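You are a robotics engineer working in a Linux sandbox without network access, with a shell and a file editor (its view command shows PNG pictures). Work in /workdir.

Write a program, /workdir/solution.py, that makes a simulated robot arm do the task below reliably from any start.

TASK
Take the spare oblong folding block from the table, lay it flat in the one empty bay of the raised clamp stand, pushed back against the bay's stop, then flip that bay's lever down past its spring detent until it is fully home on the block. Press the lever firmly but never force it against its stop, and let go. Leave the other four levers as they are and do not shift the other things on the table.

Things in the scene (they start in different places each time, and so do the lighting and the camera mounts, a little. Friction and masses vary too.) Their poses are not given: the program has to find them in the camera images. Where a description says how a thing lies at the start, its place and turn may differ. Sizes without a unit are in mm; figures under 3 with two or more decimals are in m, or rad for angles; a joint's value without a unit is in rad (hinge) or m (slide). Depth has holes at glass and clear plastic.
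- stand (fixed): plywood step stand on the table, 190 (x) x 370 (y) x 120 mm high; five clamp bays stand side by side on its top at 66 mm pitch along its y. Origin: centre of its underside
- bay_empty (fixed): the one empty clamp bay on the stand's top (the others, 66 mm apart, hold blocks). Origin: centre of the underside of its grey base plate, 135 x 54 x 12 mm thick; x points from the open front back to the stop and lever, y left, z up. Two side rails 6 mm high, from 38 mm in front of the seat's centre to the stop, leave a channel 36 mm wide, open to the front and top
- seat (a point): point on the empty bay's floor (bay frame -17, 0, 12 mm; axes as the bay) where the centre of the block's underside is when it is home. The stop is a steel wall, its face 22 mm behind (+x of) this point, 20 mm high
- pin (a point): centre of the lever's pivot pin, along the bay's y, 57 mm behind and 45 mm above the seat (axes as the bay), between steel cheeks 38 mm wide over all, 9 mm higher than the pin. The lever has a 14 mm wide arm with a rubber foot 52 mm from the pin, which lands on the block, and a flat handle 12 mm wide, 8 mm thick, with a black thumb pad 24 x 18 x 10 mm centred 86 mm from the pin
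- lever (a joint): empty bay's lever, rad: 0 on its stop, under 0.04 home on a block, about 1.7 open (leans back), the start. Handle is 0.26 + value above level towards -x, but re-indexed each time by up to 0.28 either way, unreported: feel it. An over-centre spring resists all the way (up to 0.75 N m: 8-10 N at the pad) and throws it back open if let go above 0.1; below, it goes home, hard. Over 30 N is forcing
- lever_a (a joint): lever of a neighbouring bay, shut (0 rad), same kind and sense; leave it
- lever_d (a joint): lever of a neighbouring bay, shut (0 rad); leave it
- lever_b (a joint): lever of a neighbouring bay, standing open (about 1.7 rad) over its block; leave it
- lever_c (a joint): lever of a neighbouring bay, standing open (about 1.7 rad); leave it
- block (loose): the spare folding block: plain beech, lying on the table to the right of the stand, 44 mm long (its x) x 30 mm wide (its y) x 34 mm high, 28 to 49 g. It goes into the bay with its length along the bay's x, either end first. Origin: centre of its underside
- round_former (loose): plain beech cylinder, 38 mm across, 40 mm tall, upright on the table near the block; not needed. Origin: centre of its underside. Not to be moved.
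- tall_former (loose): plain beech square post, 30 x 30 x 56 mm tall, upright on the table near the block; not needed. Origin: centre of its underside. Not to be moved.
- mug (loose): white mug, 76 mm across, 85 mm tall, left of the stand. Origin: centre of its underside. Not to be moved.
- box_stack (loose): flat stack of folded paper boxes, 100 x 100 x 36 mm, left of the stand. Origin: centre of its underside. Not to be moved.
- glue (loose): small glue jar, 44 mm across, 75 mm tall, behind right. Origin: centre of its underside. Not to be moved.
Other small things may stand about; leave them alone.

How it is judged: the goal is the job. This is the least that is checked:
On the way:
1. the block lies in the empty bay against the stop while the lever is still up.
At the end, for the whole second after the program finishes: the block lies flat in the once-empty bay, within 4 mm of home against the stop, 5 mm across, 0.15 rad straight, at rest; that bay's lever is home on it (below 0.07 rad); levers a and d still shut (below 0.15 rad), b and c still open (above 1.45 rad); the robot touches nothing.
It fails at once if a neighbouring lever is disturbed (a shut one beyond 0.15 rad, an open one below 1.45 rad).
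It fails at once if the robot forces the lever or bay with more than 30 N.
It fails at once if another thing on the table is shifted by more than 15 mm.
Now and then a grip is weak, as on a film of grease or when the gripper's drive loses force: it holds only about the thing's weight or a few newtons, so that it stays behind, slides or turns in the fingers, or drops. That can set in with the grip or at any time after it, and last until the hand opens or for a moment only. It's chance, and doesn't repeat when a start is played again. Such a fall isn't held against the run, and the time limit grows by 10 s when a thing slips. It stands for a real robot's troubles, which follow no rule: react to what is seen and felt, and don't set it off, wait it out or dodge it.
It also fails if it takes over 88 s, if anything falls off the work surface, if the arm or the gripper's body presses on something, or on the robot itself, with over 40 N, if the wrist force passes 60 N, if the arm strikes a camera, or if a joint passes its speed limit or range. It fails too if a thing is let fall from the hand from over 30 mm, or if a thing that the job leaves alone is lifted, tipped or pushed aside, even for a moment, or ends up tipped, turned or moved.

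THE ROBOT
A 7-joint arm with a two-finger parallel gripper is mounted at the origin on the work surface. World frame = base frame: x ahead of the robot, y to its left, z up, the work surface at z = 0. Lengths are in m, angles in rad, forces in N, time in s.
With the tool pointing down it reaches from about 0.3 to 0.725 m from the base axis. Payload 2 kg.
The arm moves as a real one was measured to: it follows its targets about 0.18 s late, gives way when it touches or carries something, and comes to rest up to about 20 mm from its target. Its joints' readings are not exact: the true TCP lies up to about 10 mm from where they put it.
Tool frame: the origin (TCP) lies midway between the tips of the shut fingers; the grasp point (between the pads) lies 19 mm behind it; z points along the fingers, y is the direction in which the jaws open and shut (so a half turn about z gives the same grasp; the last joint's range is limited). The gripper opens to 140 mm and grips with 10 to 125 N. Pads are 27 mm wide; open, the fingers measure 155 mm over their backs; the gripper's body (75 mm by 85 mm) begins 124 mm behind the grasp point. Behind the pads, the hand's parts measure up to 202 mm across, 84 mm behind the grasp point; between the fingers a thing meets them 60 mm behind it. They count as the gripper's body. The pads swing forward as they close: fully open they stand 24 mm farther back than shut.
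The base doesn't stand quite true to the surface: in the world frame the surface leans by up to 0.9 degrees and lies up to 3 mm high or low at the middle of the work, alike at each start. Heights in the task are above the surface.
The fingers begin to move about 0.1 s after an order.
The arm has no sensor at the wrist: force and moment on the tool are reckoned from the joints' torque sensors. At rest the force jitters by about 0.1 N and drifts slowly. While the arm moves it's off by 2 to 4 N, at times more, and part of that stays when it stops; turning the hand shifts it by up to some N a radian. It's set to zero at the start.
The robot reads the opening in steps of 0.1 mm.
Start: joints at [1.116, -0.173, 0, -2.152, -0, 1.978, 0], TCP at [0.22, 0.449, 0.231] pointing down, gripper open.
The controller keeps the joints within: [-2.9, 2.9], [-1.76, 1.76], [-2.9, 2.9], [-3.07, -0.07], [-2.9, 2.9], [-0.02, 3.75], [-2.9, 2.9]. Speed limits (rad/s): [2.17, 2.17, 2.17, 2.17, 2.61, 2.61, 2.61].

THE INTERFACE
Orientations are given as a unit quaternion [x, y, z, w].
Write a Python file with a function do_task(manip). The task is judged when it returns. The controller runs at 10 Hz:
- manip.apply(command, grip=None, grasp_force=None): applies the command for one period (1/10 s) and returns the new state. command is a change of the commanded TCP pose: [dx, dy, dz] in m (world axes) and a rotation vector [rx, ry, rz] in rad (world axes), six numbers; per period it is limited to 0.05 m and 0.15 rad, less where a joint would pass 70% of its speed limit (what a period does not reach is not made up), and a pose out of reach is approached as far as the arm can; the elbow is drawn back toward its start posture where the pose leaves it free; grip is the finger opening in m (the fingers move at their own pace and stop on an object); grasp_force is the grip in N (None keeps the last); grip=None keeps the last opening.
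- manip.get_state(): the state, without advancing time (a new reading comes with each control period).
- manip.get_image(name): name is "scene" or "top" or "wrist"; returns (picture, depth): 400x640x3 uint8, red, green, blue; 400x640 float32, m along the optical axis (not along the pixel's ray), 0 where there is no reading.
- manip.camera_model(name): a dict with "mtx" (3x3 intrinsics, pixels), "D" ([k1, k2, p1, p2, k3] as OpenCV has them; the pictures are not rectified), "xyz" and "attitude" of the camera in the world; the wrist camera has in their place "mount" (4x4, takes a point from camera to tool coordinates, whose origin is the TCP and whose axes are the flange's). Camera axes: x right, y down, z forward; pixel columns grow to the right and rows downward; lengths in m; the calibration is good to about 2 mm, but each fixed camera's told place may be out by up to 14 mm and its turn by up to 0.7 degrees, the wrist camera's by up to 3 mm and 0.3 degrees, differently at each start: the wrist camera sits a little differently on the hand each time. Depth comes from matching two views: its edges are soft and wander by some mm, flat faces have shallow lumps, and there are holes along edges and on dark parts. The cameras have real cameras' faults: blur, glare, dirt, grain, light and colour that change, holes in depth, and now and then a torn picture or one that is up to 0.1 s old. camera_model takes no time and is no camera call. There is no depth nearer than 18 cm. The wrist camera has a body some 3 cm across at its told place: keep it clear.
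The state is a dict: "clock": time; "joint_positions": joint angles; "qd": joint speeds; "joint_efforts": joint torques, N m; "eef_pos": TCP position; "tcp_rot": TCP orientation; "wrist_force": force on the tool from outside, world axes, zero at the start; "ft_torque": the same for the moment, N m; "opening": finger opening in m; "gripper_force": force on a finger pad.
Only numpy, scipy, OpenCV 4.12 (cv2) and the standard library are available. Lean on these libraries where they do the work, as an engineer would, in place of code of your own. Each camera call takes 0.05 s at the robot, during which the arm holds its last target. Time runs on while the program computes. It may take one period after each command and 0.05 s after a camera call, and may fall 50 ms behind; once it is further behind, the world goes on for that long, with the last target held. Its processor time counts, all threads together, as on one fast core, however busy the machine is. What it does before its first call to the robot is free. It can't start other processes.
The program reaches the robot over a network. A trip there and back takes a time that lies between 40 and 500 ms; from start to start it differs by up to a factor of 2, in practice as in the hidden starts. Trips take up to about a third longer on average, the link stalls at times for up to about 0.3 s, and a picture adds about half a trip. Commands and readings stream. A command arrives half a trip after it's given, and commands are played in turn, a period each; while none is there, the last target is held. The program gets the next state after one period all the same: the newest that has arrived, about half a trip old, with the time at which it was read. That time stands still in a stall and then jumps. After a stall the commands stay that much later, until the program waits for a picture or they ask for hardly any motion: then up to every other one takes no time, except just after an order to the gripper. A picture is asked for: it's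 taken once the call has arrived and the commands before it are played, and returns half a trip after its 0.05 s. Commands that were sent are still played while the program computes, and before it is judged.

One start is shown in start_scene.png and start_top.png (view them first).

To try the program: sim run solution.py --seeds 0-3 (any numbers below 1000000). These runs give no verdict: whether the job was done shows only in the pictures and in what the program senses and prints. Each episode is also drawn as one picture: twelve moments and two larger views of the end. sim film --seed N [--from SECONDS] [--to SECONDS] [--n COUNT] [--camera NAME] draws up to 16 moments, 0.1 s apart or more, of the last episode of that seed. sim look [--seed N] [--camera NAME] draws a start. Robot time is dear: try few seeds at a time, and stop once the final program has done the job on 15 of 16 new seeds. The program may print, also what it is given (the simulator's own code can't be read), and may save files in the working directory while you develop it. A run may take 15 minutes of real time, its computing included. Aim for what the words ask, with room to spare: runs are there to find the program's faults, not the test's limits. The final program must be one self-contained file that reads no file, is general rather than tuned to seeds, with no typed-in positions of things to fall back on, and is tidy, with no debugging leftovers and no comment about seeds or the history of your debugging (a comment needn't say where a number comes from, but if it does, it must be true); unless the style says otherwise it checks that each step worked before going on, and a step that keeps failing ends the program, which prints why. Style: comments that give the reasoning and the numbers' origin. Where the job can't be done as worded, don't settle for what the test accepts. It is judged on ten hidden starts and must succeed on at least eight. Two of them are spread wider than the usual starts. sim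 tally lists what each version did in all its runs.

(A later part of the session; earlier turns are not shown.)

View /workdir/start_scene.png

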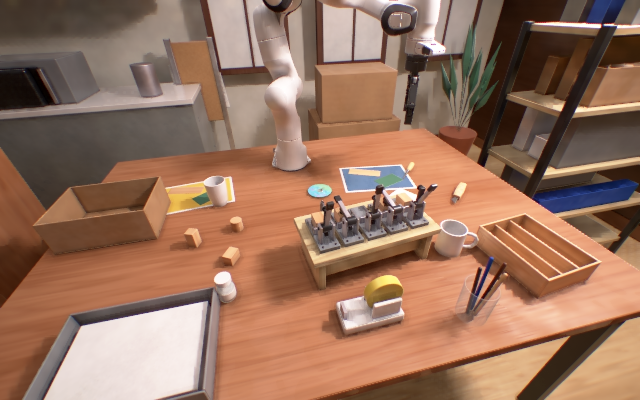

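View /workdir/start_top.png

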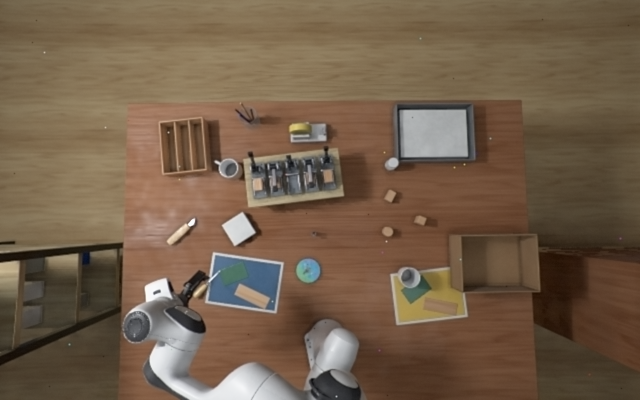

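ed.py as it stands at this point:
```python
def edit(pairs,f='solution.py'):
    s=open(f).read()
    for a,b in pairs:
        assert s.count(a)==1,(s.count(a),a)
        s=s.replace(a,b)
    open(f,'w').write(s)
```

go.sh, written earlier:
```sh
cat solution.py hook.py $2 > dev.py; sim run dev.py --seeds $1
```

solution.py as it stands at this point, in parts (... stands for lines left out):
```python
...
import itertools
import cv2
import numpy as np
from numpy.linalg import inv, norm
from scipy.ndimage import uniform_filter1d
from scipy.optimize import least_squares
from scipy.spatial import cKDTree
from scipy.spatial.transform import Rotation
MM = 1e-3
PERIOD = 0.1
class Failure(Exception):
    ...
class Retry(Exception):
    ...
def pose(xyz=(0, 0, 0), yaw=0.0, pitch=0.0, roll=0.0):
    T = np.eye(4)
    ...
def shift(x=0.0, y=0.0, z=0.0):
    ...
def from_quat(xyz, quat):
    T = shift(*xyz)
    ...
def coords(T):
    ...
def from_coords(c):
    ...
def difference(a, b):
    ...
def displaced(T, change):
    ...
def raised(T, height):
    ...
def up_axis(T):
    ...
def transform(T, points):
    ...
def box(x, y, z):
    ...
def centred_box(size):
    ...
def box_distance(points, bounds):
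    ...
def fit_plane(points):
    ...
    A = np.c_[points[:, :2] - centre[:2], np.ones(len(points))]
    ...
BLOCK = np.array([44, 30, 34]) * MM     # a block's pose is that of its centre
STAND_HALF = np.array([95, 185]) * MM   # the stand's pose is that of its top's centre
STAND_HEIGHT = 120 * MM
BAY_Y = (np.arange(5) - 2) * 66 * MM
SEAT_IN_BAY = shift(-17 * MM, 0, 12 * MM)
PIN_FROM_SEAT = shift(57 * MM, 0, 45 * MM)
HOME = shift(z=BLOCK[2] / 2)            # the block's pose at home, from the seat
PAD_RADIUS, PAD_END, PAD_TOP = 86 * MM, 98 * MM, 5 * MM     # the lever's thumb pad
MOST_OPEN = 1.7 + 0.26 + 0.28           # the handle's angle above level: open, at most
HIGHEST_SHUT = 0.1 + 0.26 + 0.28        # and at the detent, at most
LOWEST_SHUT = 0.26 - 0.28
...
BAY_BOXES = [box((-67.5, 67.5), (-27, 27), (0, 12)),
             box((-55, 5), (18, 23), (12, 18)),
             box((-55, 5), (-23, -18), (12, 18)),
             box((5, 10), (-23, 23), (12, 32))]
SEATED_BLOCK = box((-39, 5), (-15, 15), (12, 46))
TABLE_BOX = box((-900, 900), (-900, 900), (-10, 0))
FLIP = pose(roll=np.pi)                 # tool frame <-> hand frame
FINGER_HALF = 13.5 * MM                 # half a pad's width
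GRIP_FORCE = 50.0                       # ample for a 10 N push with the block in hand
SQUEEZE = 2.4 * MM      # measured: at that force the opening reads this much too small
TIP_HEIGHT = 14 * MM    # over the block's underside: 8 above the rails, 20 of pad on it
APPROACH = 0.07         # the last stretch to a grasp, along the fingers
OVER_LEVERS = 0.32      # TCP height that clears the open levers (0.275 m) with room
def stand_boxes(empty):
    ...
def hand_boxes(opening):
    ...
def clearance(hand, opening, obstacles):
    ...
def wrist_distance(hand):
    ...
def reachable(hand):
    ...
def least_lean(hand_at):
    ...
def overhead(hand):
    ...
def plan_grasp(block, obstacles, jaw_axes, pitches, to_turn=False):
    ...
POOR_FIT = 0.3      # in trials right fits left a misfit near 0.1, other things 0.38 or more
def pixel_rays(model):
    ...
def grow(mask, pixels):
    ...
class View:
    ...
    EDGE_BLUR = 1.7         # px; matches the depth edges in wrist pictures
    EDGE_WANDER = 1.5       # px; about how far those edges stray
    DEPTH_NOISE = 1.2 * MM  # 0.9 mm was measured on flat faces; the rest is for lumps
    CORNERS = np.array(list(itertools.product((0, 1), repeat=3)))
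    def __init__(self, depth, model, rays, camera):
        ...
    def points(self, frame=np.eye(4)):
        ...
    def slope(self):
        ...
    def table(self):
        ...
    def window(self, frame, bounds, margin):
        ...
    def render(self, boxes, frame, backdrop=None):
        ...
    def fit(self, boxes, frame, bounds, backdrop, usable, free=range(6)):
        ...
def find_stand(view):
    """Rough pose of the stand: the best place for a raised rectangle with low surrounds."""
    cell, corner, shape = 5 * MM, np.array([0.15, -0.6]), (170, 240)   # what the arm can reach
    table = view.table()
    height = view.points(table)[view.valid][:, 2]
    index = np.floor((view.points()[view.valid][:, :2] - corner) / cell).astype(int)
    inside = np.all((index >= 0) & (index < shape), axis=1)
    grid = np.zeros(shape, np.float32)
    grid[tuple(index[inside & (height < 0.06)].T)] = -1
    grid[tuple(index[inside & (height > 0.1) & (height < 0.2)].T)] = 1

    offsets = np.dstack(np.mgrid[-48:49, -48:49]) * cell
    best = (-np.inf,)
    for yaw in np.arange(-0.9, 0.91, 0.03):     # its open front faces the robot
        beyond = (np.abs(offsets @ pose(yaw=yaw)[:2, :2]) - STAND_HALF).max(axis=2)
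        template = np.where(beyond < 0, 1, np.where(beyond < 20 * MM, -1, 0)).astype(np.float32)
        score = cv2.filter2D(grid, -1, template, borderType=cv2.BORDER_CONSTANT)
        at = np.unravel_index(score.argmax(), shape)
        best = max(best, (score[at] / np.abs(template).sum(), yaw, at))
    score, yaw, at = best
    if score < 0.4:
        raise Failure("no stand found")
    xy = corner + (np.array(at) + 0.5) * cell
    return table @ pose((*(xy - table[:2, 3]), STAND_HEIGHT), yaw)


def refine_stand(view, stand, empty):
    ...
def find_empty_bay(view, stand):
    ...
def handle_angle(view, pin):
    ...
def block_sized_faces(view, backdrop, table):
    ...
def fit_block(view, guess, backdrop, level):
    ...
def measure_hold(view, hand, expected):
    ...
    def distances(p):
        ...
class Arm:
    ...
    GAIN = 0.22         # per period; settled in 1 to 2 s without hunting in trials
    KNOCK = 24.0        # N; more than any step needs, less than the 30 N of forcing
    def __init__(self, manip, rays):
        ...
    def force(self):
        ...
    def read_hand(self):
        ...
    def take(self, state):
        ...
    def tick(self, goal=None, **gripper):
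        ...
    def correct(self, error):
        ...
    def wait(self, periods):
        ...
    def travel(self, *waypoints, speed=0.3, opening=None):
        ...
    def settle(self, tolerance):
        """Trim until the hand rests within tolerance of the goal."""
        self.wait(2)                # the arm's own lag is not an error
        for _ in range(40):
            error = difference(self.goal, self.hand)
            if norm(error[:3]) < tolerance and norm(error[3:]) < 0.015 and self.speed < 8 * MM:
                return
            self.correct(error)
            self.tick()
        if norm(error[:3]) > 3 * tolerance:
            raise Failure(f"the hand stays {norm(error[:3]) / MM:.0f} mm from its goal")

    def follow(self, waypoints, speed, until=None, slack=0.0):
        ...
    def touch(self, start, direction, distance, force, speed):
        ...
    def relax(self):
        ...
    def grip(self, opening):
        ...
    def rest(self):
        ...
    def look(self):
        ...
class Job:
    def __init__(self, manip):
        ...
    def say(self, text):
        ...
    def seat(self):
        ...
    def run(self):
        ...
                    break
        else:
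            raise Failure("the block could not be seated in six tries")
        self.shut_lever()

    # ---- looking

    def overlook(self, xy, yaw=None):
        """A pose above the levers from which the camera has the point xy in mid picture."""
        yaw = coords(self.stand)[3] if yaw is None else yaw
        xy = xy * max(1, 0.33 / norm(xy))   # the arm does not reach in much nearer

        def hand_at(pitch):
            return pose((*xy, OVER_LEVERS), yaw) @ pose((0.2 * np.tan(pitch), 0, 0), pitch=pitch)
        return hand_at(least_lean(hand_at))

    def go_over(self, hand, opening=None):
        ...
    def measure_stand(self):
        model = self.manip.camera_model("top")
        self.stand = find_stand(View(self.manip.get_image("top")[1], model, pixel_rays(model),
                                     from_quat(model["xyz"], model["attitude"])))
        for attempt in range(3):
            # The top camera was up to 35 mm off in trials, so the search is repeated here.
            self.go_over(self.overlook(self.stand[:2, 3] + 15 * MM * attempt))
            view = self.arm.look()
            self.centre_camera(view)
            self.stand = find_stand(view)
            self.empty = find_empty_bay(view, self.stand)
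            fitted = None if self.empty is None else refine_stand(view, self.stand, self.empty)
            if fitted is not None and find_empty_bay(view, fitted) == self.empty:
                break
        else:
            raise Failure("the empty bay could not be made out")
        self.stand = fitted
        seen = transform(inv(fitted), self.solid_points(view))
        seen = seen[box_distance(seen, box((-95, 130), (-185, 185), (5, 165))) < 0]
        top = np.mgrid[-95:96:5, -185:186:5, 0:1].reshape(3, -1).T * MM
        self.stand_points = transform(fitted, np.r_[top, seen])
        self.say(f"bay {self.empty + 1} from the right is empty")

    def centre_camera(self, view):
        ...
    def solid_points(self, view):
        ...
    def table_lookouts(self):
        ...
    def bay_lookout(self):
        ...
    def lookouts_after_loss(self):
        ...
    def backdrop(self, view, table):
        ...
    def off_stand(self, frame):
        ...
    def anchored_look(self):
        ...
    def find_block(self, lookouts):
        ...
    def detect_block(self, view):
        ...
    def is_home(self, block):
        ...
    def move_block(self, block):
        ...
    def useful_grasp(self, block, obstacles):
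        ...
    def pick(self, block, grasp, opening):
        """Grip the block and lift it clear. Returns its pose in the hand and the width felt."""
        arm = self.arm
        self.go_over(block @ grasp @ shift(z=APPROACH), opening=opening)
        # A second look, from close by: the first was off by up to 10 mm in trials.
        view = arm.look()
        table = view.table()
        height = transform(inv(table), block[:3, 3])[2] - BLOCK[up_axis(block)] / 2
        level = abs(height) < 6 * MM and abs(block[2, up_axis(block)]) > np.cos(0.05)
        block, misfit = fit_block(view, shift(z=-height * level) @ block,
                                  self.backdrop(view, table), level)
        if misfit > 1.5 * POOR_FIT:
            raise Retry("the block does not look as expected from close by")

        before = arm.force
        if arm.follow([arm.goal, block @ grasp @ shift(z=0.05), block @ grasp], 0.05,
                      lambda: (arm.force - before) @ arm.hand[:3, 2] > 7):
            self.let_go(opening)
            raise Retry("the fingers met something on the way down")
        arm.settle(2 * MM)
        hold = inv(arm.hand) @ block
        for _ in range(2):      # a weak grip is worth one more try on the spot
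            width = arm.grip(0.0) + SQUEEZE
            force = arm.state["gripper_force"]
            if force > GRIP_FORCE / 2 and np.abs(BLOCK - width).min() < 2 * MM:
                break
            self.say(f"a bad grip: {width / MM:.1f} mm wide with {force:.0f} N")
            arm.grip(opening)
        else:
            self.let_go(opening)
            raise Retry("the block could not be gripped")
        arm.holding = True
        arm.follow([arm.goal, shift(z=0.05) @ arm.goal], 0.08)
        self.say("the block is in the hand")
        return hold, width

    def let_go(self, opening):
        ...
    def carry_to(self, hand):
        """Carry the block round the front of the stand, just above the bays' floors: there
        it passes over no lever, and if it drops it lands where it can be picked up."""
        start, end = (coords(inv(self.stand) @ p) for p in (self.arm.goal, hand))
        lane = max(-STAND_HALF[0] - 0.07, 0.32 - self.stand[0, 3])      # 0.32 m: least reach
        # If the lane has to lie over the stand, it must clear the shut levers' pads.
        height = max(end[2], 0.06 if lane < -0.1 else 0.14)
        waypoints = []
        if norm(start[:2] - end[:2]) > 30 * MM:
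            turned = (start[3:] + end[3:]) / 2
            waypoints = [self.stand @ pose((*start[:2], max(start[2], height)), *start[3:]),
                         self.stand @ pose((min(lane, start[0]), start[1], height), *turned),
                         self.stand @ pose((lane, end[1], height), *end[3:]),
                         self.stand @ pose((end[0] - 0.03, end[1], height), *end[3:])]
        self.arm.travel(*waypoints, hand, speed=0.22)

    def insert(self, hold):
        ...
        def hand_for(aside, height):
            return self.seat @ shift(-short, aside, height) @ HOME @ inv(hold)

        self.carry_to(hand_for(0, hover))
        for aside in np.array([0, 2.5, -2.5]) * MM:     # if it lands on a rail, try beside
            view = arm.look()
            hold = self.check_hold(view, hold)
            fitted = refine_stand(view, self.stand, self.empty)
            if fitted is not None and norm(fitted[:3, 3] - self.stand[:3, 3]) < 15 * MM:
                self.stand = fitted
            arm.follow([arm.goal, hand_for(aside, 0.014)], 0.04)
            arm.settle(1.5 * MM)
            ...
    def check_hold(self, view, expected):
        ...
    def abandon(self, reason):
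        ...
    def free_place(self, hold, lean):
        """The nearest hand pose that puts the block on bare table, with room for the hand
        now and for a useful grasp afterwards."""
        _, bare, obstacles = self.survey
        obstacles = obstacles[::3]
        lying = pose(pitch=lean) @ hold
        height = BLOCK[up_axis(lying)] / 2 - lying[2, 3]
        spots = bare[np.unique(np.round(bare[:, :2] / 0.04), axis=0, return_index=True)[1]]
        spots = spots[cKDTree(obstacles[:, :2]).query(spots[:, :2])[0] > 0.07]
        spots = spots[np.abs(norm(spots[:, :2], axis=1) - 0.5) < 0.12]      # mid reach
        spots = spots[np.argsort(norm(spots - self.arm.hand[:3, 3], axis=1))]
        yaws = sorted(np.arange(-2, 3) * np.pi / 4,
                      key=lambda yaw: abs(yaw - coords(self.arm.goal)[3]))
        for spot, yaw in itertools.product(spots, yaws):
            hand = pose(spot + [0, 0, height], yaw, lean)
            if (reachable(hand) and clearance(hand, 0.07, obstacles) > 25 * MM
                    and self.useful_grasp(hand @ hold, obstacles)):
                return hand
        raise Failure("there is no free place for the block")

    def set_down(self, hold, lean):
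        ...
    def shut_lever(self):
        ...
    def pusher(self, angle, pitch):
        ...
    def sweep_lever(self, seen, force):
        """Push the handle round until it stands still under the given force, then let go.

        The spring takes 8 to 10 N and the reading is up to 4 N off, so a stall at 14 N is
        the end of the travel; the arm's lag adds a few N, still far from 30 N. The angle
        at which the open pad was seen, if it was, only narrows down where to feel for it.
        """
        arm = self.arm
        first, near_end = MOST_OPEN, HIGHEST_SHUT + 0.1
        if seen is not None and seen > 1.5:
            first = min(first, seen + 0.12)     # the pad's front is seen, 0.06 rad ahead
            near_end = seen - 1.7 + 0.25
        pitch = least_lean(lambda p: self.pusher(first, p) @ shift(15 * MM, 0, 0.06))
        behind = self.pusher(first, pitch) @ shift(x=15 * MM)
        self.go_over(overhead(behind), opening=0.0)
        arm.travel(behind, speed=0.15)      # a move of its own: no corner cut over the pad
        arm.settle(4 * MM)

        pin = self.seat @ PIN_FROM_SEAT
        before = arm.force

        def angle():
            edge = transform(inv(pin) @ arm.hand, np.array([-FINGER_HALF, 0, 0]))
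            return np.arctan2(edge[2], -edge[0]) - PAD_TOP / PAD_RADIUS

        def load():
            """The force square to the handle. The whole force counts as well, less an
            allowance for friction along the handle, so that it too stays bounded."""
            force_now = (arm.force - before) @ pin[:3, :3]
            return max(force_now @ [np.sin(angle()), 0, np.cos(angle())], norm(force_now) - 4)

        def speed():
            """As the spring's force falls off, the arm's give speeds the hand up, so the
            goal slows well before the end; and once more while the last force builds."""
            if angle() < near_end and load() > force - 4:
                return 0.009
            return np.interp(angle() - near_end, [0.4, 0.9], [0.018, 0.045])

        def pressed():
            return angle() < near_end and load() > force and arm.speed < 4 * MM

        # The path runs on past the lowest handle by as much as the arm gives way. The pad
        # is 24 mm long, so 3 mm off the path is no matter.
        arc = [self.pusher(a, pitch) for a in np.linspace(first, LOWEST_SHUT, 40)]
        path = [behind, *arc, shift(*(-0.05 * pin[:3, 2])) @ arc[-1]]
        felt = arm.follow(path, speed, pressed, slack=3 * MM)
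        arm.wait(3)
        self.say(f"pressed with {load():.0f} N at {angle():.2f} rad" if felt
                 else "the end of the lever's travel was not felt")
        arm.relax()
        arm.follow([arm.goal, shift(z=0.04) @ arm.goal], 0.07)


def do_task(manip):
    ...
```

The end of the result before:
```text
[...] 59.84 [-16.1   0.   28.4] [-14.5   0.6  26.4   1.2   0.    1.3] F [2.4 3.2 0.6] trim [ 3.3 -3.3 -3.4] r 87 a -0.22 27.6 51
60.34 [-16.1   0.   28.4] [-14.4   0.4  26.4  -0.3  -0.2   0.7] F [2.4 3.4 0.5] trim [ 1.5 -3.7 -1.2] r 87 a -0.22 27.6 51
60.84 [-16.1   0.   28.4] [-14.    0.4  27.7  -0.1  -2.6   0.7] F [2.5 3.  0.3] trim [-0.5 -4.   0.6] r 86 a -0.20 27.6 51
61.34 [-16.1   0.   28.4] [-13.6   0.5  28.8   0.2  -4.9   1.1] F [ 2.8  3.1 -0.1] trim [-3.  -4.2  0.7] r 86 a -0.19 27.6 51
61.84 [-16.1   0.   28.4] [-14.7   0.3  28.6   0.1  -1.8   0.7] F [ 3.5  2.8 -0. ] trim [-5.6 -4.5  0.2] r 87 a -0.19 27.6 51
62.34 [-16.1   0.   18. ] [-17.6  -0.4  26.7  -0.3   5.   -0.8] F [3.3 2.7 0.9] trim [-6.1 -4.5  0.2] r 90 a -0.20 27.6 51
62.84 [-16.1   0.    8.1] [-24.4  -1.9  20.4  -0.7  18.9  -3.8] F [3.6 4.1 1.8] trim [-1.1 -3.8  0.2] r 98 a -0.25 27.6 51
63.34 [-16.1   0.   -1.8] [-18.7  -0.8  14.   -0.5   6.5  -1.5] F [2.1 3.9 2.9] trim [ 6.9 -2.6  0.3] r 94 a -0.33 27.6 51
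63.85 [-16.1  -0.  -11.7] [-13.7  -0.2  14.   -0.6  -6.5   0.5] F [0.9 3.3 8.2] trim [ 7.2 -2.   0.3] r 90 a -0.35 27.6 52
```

```bash
cd /workdir; python3 - <<'E'
from ed import edit
edit([
("""        \"\"\"Trim until the hand rests within tolerance of the goal.\"\"\"
        self.wait(2)                # the arm's own lag is not an error
        for _ in range(40):
            error = difference(self.goal, self.hand)
            if norm(error[:3]) < tolerance and norm(error[3:]) < 0.015 and self.speed < 8 * MM:
                return
            self.correct(error)
            self.tick()
        if norm(error[:3]) > 3 * tolerance:
            raise Failure(f"the hand stays {norm(error[:3]) / MM:.0f} mm from its goal")
""","""        \"\"\"Trim until the hand rests within a tolerance, in mm along its x, y and z, of the
        goal. Asking no more than is needed keeps the trim from hunting on the friction.\"\"\"
        tolerance = np.array(tolerance) * MM
        self.wait(2)                # the arm's own lag is not an error
        for _ in range(35):
            error = difference(self.goal, self.hand)
            worst = np.abs(error[:3] @ self.goal[:3, :3] / tolerance).max()
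            if worst < 1 and norm(error[3:]) < 0.025 and self.speed < 10 * MM:
                return
            self.correct(error)
            self.tick()
        if worst > 4:
            raise Failure(f"the hand stays {norm(error[:3]) / MM:.0f} mm from its goal")
"""),
("arm.settle(2 * MM)","arm.settle((3.5, 2.5, 3))"),
("arm.settle(1.5 * MM)","arm.settle((5, 1, 6))"),
("arm.settle(4 * MM)","arm.settle((7, 2, 5))"),
("for _ in range(2):      # a weak grip is worth one more try on the spot","for _ in range(3):      # a weak grip is tried again on the spot"),
("""    if score < 0.4:
        raise Failure("no stand found")
""","""    if score < 0.4:
        return None
"""),
("""a raised rectangle with low surrounds.\"\"\"""","""a raised rectangle with low surrounds.
    None if even the best place is a poor match.\"\"\""""),
("""        model = self.manip.camera_model("top")
        self.stand = find_stand(View(self.manip.get_image("top")[1], model, pixel_rays(model),
                                     from_quat(model["xyz"], model["attitude"])))
        for attempt in range(3):
            # The top camera was up to 35 mm off in trials, so the search is repeated here.
            self.go_over(self.overlook(self.stand[:2, 3] + 15 * MM * attempt))
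            view = self.arm.look()
            self.centre_camera(view)
            self.stand = find_stand(view)
            self.empty = find_empty_bay(view, self.stand)
            fitted = None if self.empty is None else refine_stand(view, self.stand, self.empty)
""","""        for name in ("top", "top", "scene"):
            model = self.manip.camera_model(name)
            self.stand = find_stand(View(self.manip.get_image(name)[1], model, pixel_rays(model),
                                         from_quat(model["xyz"], model["attitude"])))
            if self.stand is not None:
                break
        else:
            raise Failure("the fixed cameras show no stand")
        for aside in (0, 0.04, -0.04):
            self.go_over(self.overlook(self.stand[:2, 3] + [0, aside]))
            view = self.arm.look()
            self.centre_camera(view)
            # The top camera was up to 35 mm off in trials, so the search is repeated here.
            rough = find_stand(view)
            self.empty = None if rough is None else find_empty_bay(view, rough)
            fitted = None if self.empty is None else refine_stand(view, rough, self.empty)
"""),
("""    def overlook(self, xy, yaw=None):""","""    def overlook(self, xy):"""),
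("""        yaw = coords(self.stand)[3] if yaw is None else yaw
        xy = xy * max(1, 0.33 / norm(xy))   # the arm does not reach in much nearer
""","""        yaw = coords(self.stand)[3]
        xy = xy * np.clip(norm(xy), 0.33, 0.72) / norm(xy)      # within the arm's reach
"""),
("0.06 if lane < -0.1 else 0.14","0.06 if lane < -0.11 else 0.14"),
("""        spots = spots[np.abs(norm(spots[:, :2], axis=1) - 0.5) < 0.12]      # mid reach
        spots = spots[np.argsort(norm(spots - self.arm.hand[:3, 3], axis=1))]
        yaws = sorted(np.arange(-2, 3) * np.pi / 4,
                      key=lambda yaw: abs(yaw - coords(self.arm.goal)[3]))
        for spot, yaw in itertools.product(spots, yaws):
""","""        spots = spots[np.abs(norm(spots[:, :2], axis=1) - 0.51) < 0.11]     # mid reach
        now = coords(self.arm.goal)
        for spot, yaw in sorted(    # a radian's turn takes about as long as 0.2 m of travel
                itertools.product(spots, np.arange(-2, 3) * np.pi / 4),
                key=lambda place: norm(place[0] - now[:3]) + 0.2 * abs(place[1] - now[3])):
"""),
("The nearest hand pose that","The handiest pose that"),
])
E
(echo "DROP=lambda n,loc,j: loc[0]>-.06 and abs(loc[1]-BAY_Y[j.empty])<.02"; cat drop.py) > dropB.py; bash go.sh 15,17,19 dropB.py
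```

```text
seed 15: ran (69.45 s, 1.33 s of it while the program computed)
  peaks (forces smoothed over 0.04 s; joint_speed as a share of its limit): {'wrist_N': 13.93, 'joint_speed': 0.45}
  printed:
          fit 25 [ 518.8   93.2  130.8 -158.   -17.9    0.7] 0.12
      3.6 s  bay 1 from the right is empty
          fit 1 [ 414.  -449.1   24.1 2477.7    6.6    1.8] 0.1
          fit 1 [ 417.4 -442.6   18.5 2420.2    6.7    1.4] 0.13
     12.5 s  a bad grip: 32.3 mm wide with 2 N
     14.1 s  the block is in the hand
       FORCED DROP at [ -53.56052008 -133.96819295   56.32748518] 18.3667
     19.0 s  the block slipped out of the fingers
          fit 25 [ 516.9   91.3  128.4 -153.1  -10.8   -2.3] 0.12
          fit 1 [ 459.7  -32.5  162.1 2809.2   31.7  208.6] 0.09
          fit 1 [ 460.   -31.8  163.5 2779.3   28.5 1843.6] 0.15
          fit 1 [  455.8   -32.6   157.5 -1766.   1355.5  1716.2] 0.13
     21.3 s  the block lies (-19.9, -1.5, 3.1) mm from home
          fit 1 [ 457.9  -32.9  157.9 2815.9   15.9  240.6] 0.07
     28.1 s  the block is in the hand
     28.1 s  moving the block to a free place first
          fit 25 [ 514.7   90.1  126.2 -152.7   -6.    -1.9] 0.14
          fit 1 [ 384.4 -152.6   27.3   29.4  -15.2   -2.2] 0.1
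          fit 1 [ 384.2 -152.6   28.3   38.3  -17.2 1661.2] 0.24
     38.7 s  the block lies (-77.8, -132.0, -130.7) mm from home
          fit 1 [ 382.3 -148.8   21.8    4.4  -15.2   -1.9] 0.08
     44.5 s  the block is in the hand
          hold [  2.6   0.    1.2   0.  146.1   0. ] [  2.3   0.   -0.7   0.  162.7   0. ]
          fit 25 [ 516.2   97.1  128.  -141.5  -10.5    1.8] 0.14
     50.2 s  touched down -0.5 mm above the floor
          fit 25 [ 517.9   91.7  127.9 -148.5  -11.3   -3.4] 0.12
          fit 1 [ 478.2  -33.1  156.4 2992.    20.5    2.4] 0.08
          fit 1 [ 478.2  -33.   158.1 3000.3   20.8 1573. ] 0.16
          fit 1 [ 474.3  -32.1  151.3 -530.3 1567.7 2781.3] 0.18
     55.1 s  the block lies (-0.9, -2.3, -0.1) mm from home
     65.3 s  pressed with 15 N at 0.40 rad
          fit 25 [ 517.7   91.6  127.8 -149.   -10.7   -3.5] 0.12
     68.0 s  the lever is home, its handle 0.49 rad above level
     68.0 s  done
    d/r_516_97.pkl mount y 12.351936739699052
seed 17: ran (48.4 s, 1.14 s of it while the program computed)
  peaks (forces smoothed over 0.04 s; joint_speed as a share of its limit): {'wrist_N': 17.32, 'joint_speed': 0.4}
  printed:
          fit 25 [526.3 -33.1 128.5 -60.2  -8.5   0.5] 0.12
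      4.1 s  bay 3 from the right is empty
          fit 1 [ 412.  -304.9   21.8  472.3    2.8    1.8] 0.08
          fit 1 [ 413.9 -302.3   19.   457.6    2.8    1.8] 0.07
     13.7 s  the block is in the hand
       FORCED DROP at [-56.32478353   0.65845241  54.5423038 ] 17.0917
     17.8 s  the block slipped out of the fingers
          fit 25 [525.8 -33.2 128.5 -59.7  -7.1   0.7] 0.13
          fit 1 [ 494.1  -29.3  156.9 3041.5  -10.7   -5.3] 0.1
          fit 1 [ 494.1  -28.6  158.6 3042.3  -25.9 1541.1] 0.15
          fit 1 [  490.    -29.4   152.4 -2211.7  1525.7  1033.4] 0.13
     20.3 s  the block lies (-14.0, 1.9, -0.3) mm from home
          fit 1 [ 493.6  -27.6  156.2 3067.     9.1  -10. ] 0.08
     26.1 s  the block is in the hand
          hold [3.4 0.  5.3 0.  2.5 0. ] [-1.1  0.   3.6  0.   3.8  0. ]
          fit 25 [526.3 -29.9 127.3 -52.9  -8.3   1.8] 0.15
     29.9 s  touched down -0.3 mm above the floor
          fit 25 [526.3 -32.7 128.4 -54.1  -9.3  -0.3] 0.12
          fit 1 [ 507.4  -30.   156.2 3095.3   10.5  -28.3] 0.08
          fit 1 [ 507.6  -30.1  158.  3083.8    7.7 1525.1] 0.15
          fit 1 [  503.3   -30.1   151.6   199.7  1535.4 -2894.3] 0.17
     34.9 s  the block lies (-0.5, -1.0, 0.1) mm from home
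     43.8 s  pressed with 16 N at -0.03 rad
          fit 25 [526.3 -32.8 128.3 -55.6  -9.   -0. ] 0.12
     47.0 s  the lever is home, its handle 0.04 rad above level
     47.0 s  done
    d/r_526_-29.pkl mount y 9.590009682180852
seed 19: ran (47.13 s, 1.04 s of it while the program computed)
  peaks (forces smoothed over 0.04 s; joint_speed as a share of its limit): {'wrist_N': 16.33, 'joint_speed': 0.39}
  printed:
          fit 25 [ 538.2   23.2  127.1 -154.8   -8.4   -0.5] 0.12
      4.3 s  bay 1 from the right is empty
          fit 1 [ 450.9 -235.8   19.6  697.1    5.9    2.2] 0.09
          fit 1 [ 454.6 -230.3   18.5  712.     5.9    2.3] 0.07
     13.7 s  the block is in the hand
       FORCED DROP at [ -55.84014478 -131.86025154   53.53151312] 16.675
     17.4 s  the block slipped out of the fingers
          fit 25 [ 536.8   21.3  124.4 -152.1   -2.9   -1.5] 0.12
          fit 1 [ 485.6 -102.4  155.8 2990.     0.7  -51.1] 0.09
          fit 1 [ 485.7 -102.3  157.4 2977.3   -3.2 1570.5] 0.26
          fit 1 [  481.2  -102.    150.8 -3066.8  1537.    246.6] 0.13
     19.4 s  the block lies (-14.2, -0.2, -0.1) mm from home
          fit 1 [ 485.5 -103.2  152.2 3017.1   -8.4    6.2] 0.18
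     24.4 s  the block is in the hand
          hold [ 0.5  0.   2.8  0.  -2.7  0. ] [ 0.8  0.   2.4  0.  -7.8  0. ]
          fit 25 [ 537.7   25.2  123.7 -142.4   -6.    -0.6] 0.13
     28.7 s  touched down -0.2 mm above the floor
          fit 25 [ 537.4   21.7  124.4 -150.4   -2.5   -2.1] 0.12
          fit 1 [ 499.9 -102.4  152.5 3018.4    2.5  -45.7] 0.09
          fit 1 [ 499.8 -103.8  154.  3077.6   -4.6 1434.4] 0.42
          fit 1 [  496.3  -101.9   147.8   612.5  1534.6 -2406.2] 0.17
     33.9 s  the block lies (-1.0, 0.3, -0.2) mm from home
     42.7 s  pressed with 15 N at 0.01 rad
          fit 25 [ 537.4   21.8  124.4 -149.4   -2.5   -2.2] 0.12
     45.7 s  the lever is home, its handle 0.07 rad above level
     45.7 s  done
    d/r_537_25.pkl mount y 10.819156295184738
seed 15 drawn, picture: /workdir/pics/film_24_15.png
seed 17 drawn, picture: /workdir/pics/film_24_17.png
seed 19 drawn, picture: /workdir/pics/film_24_19.png
3 run
```

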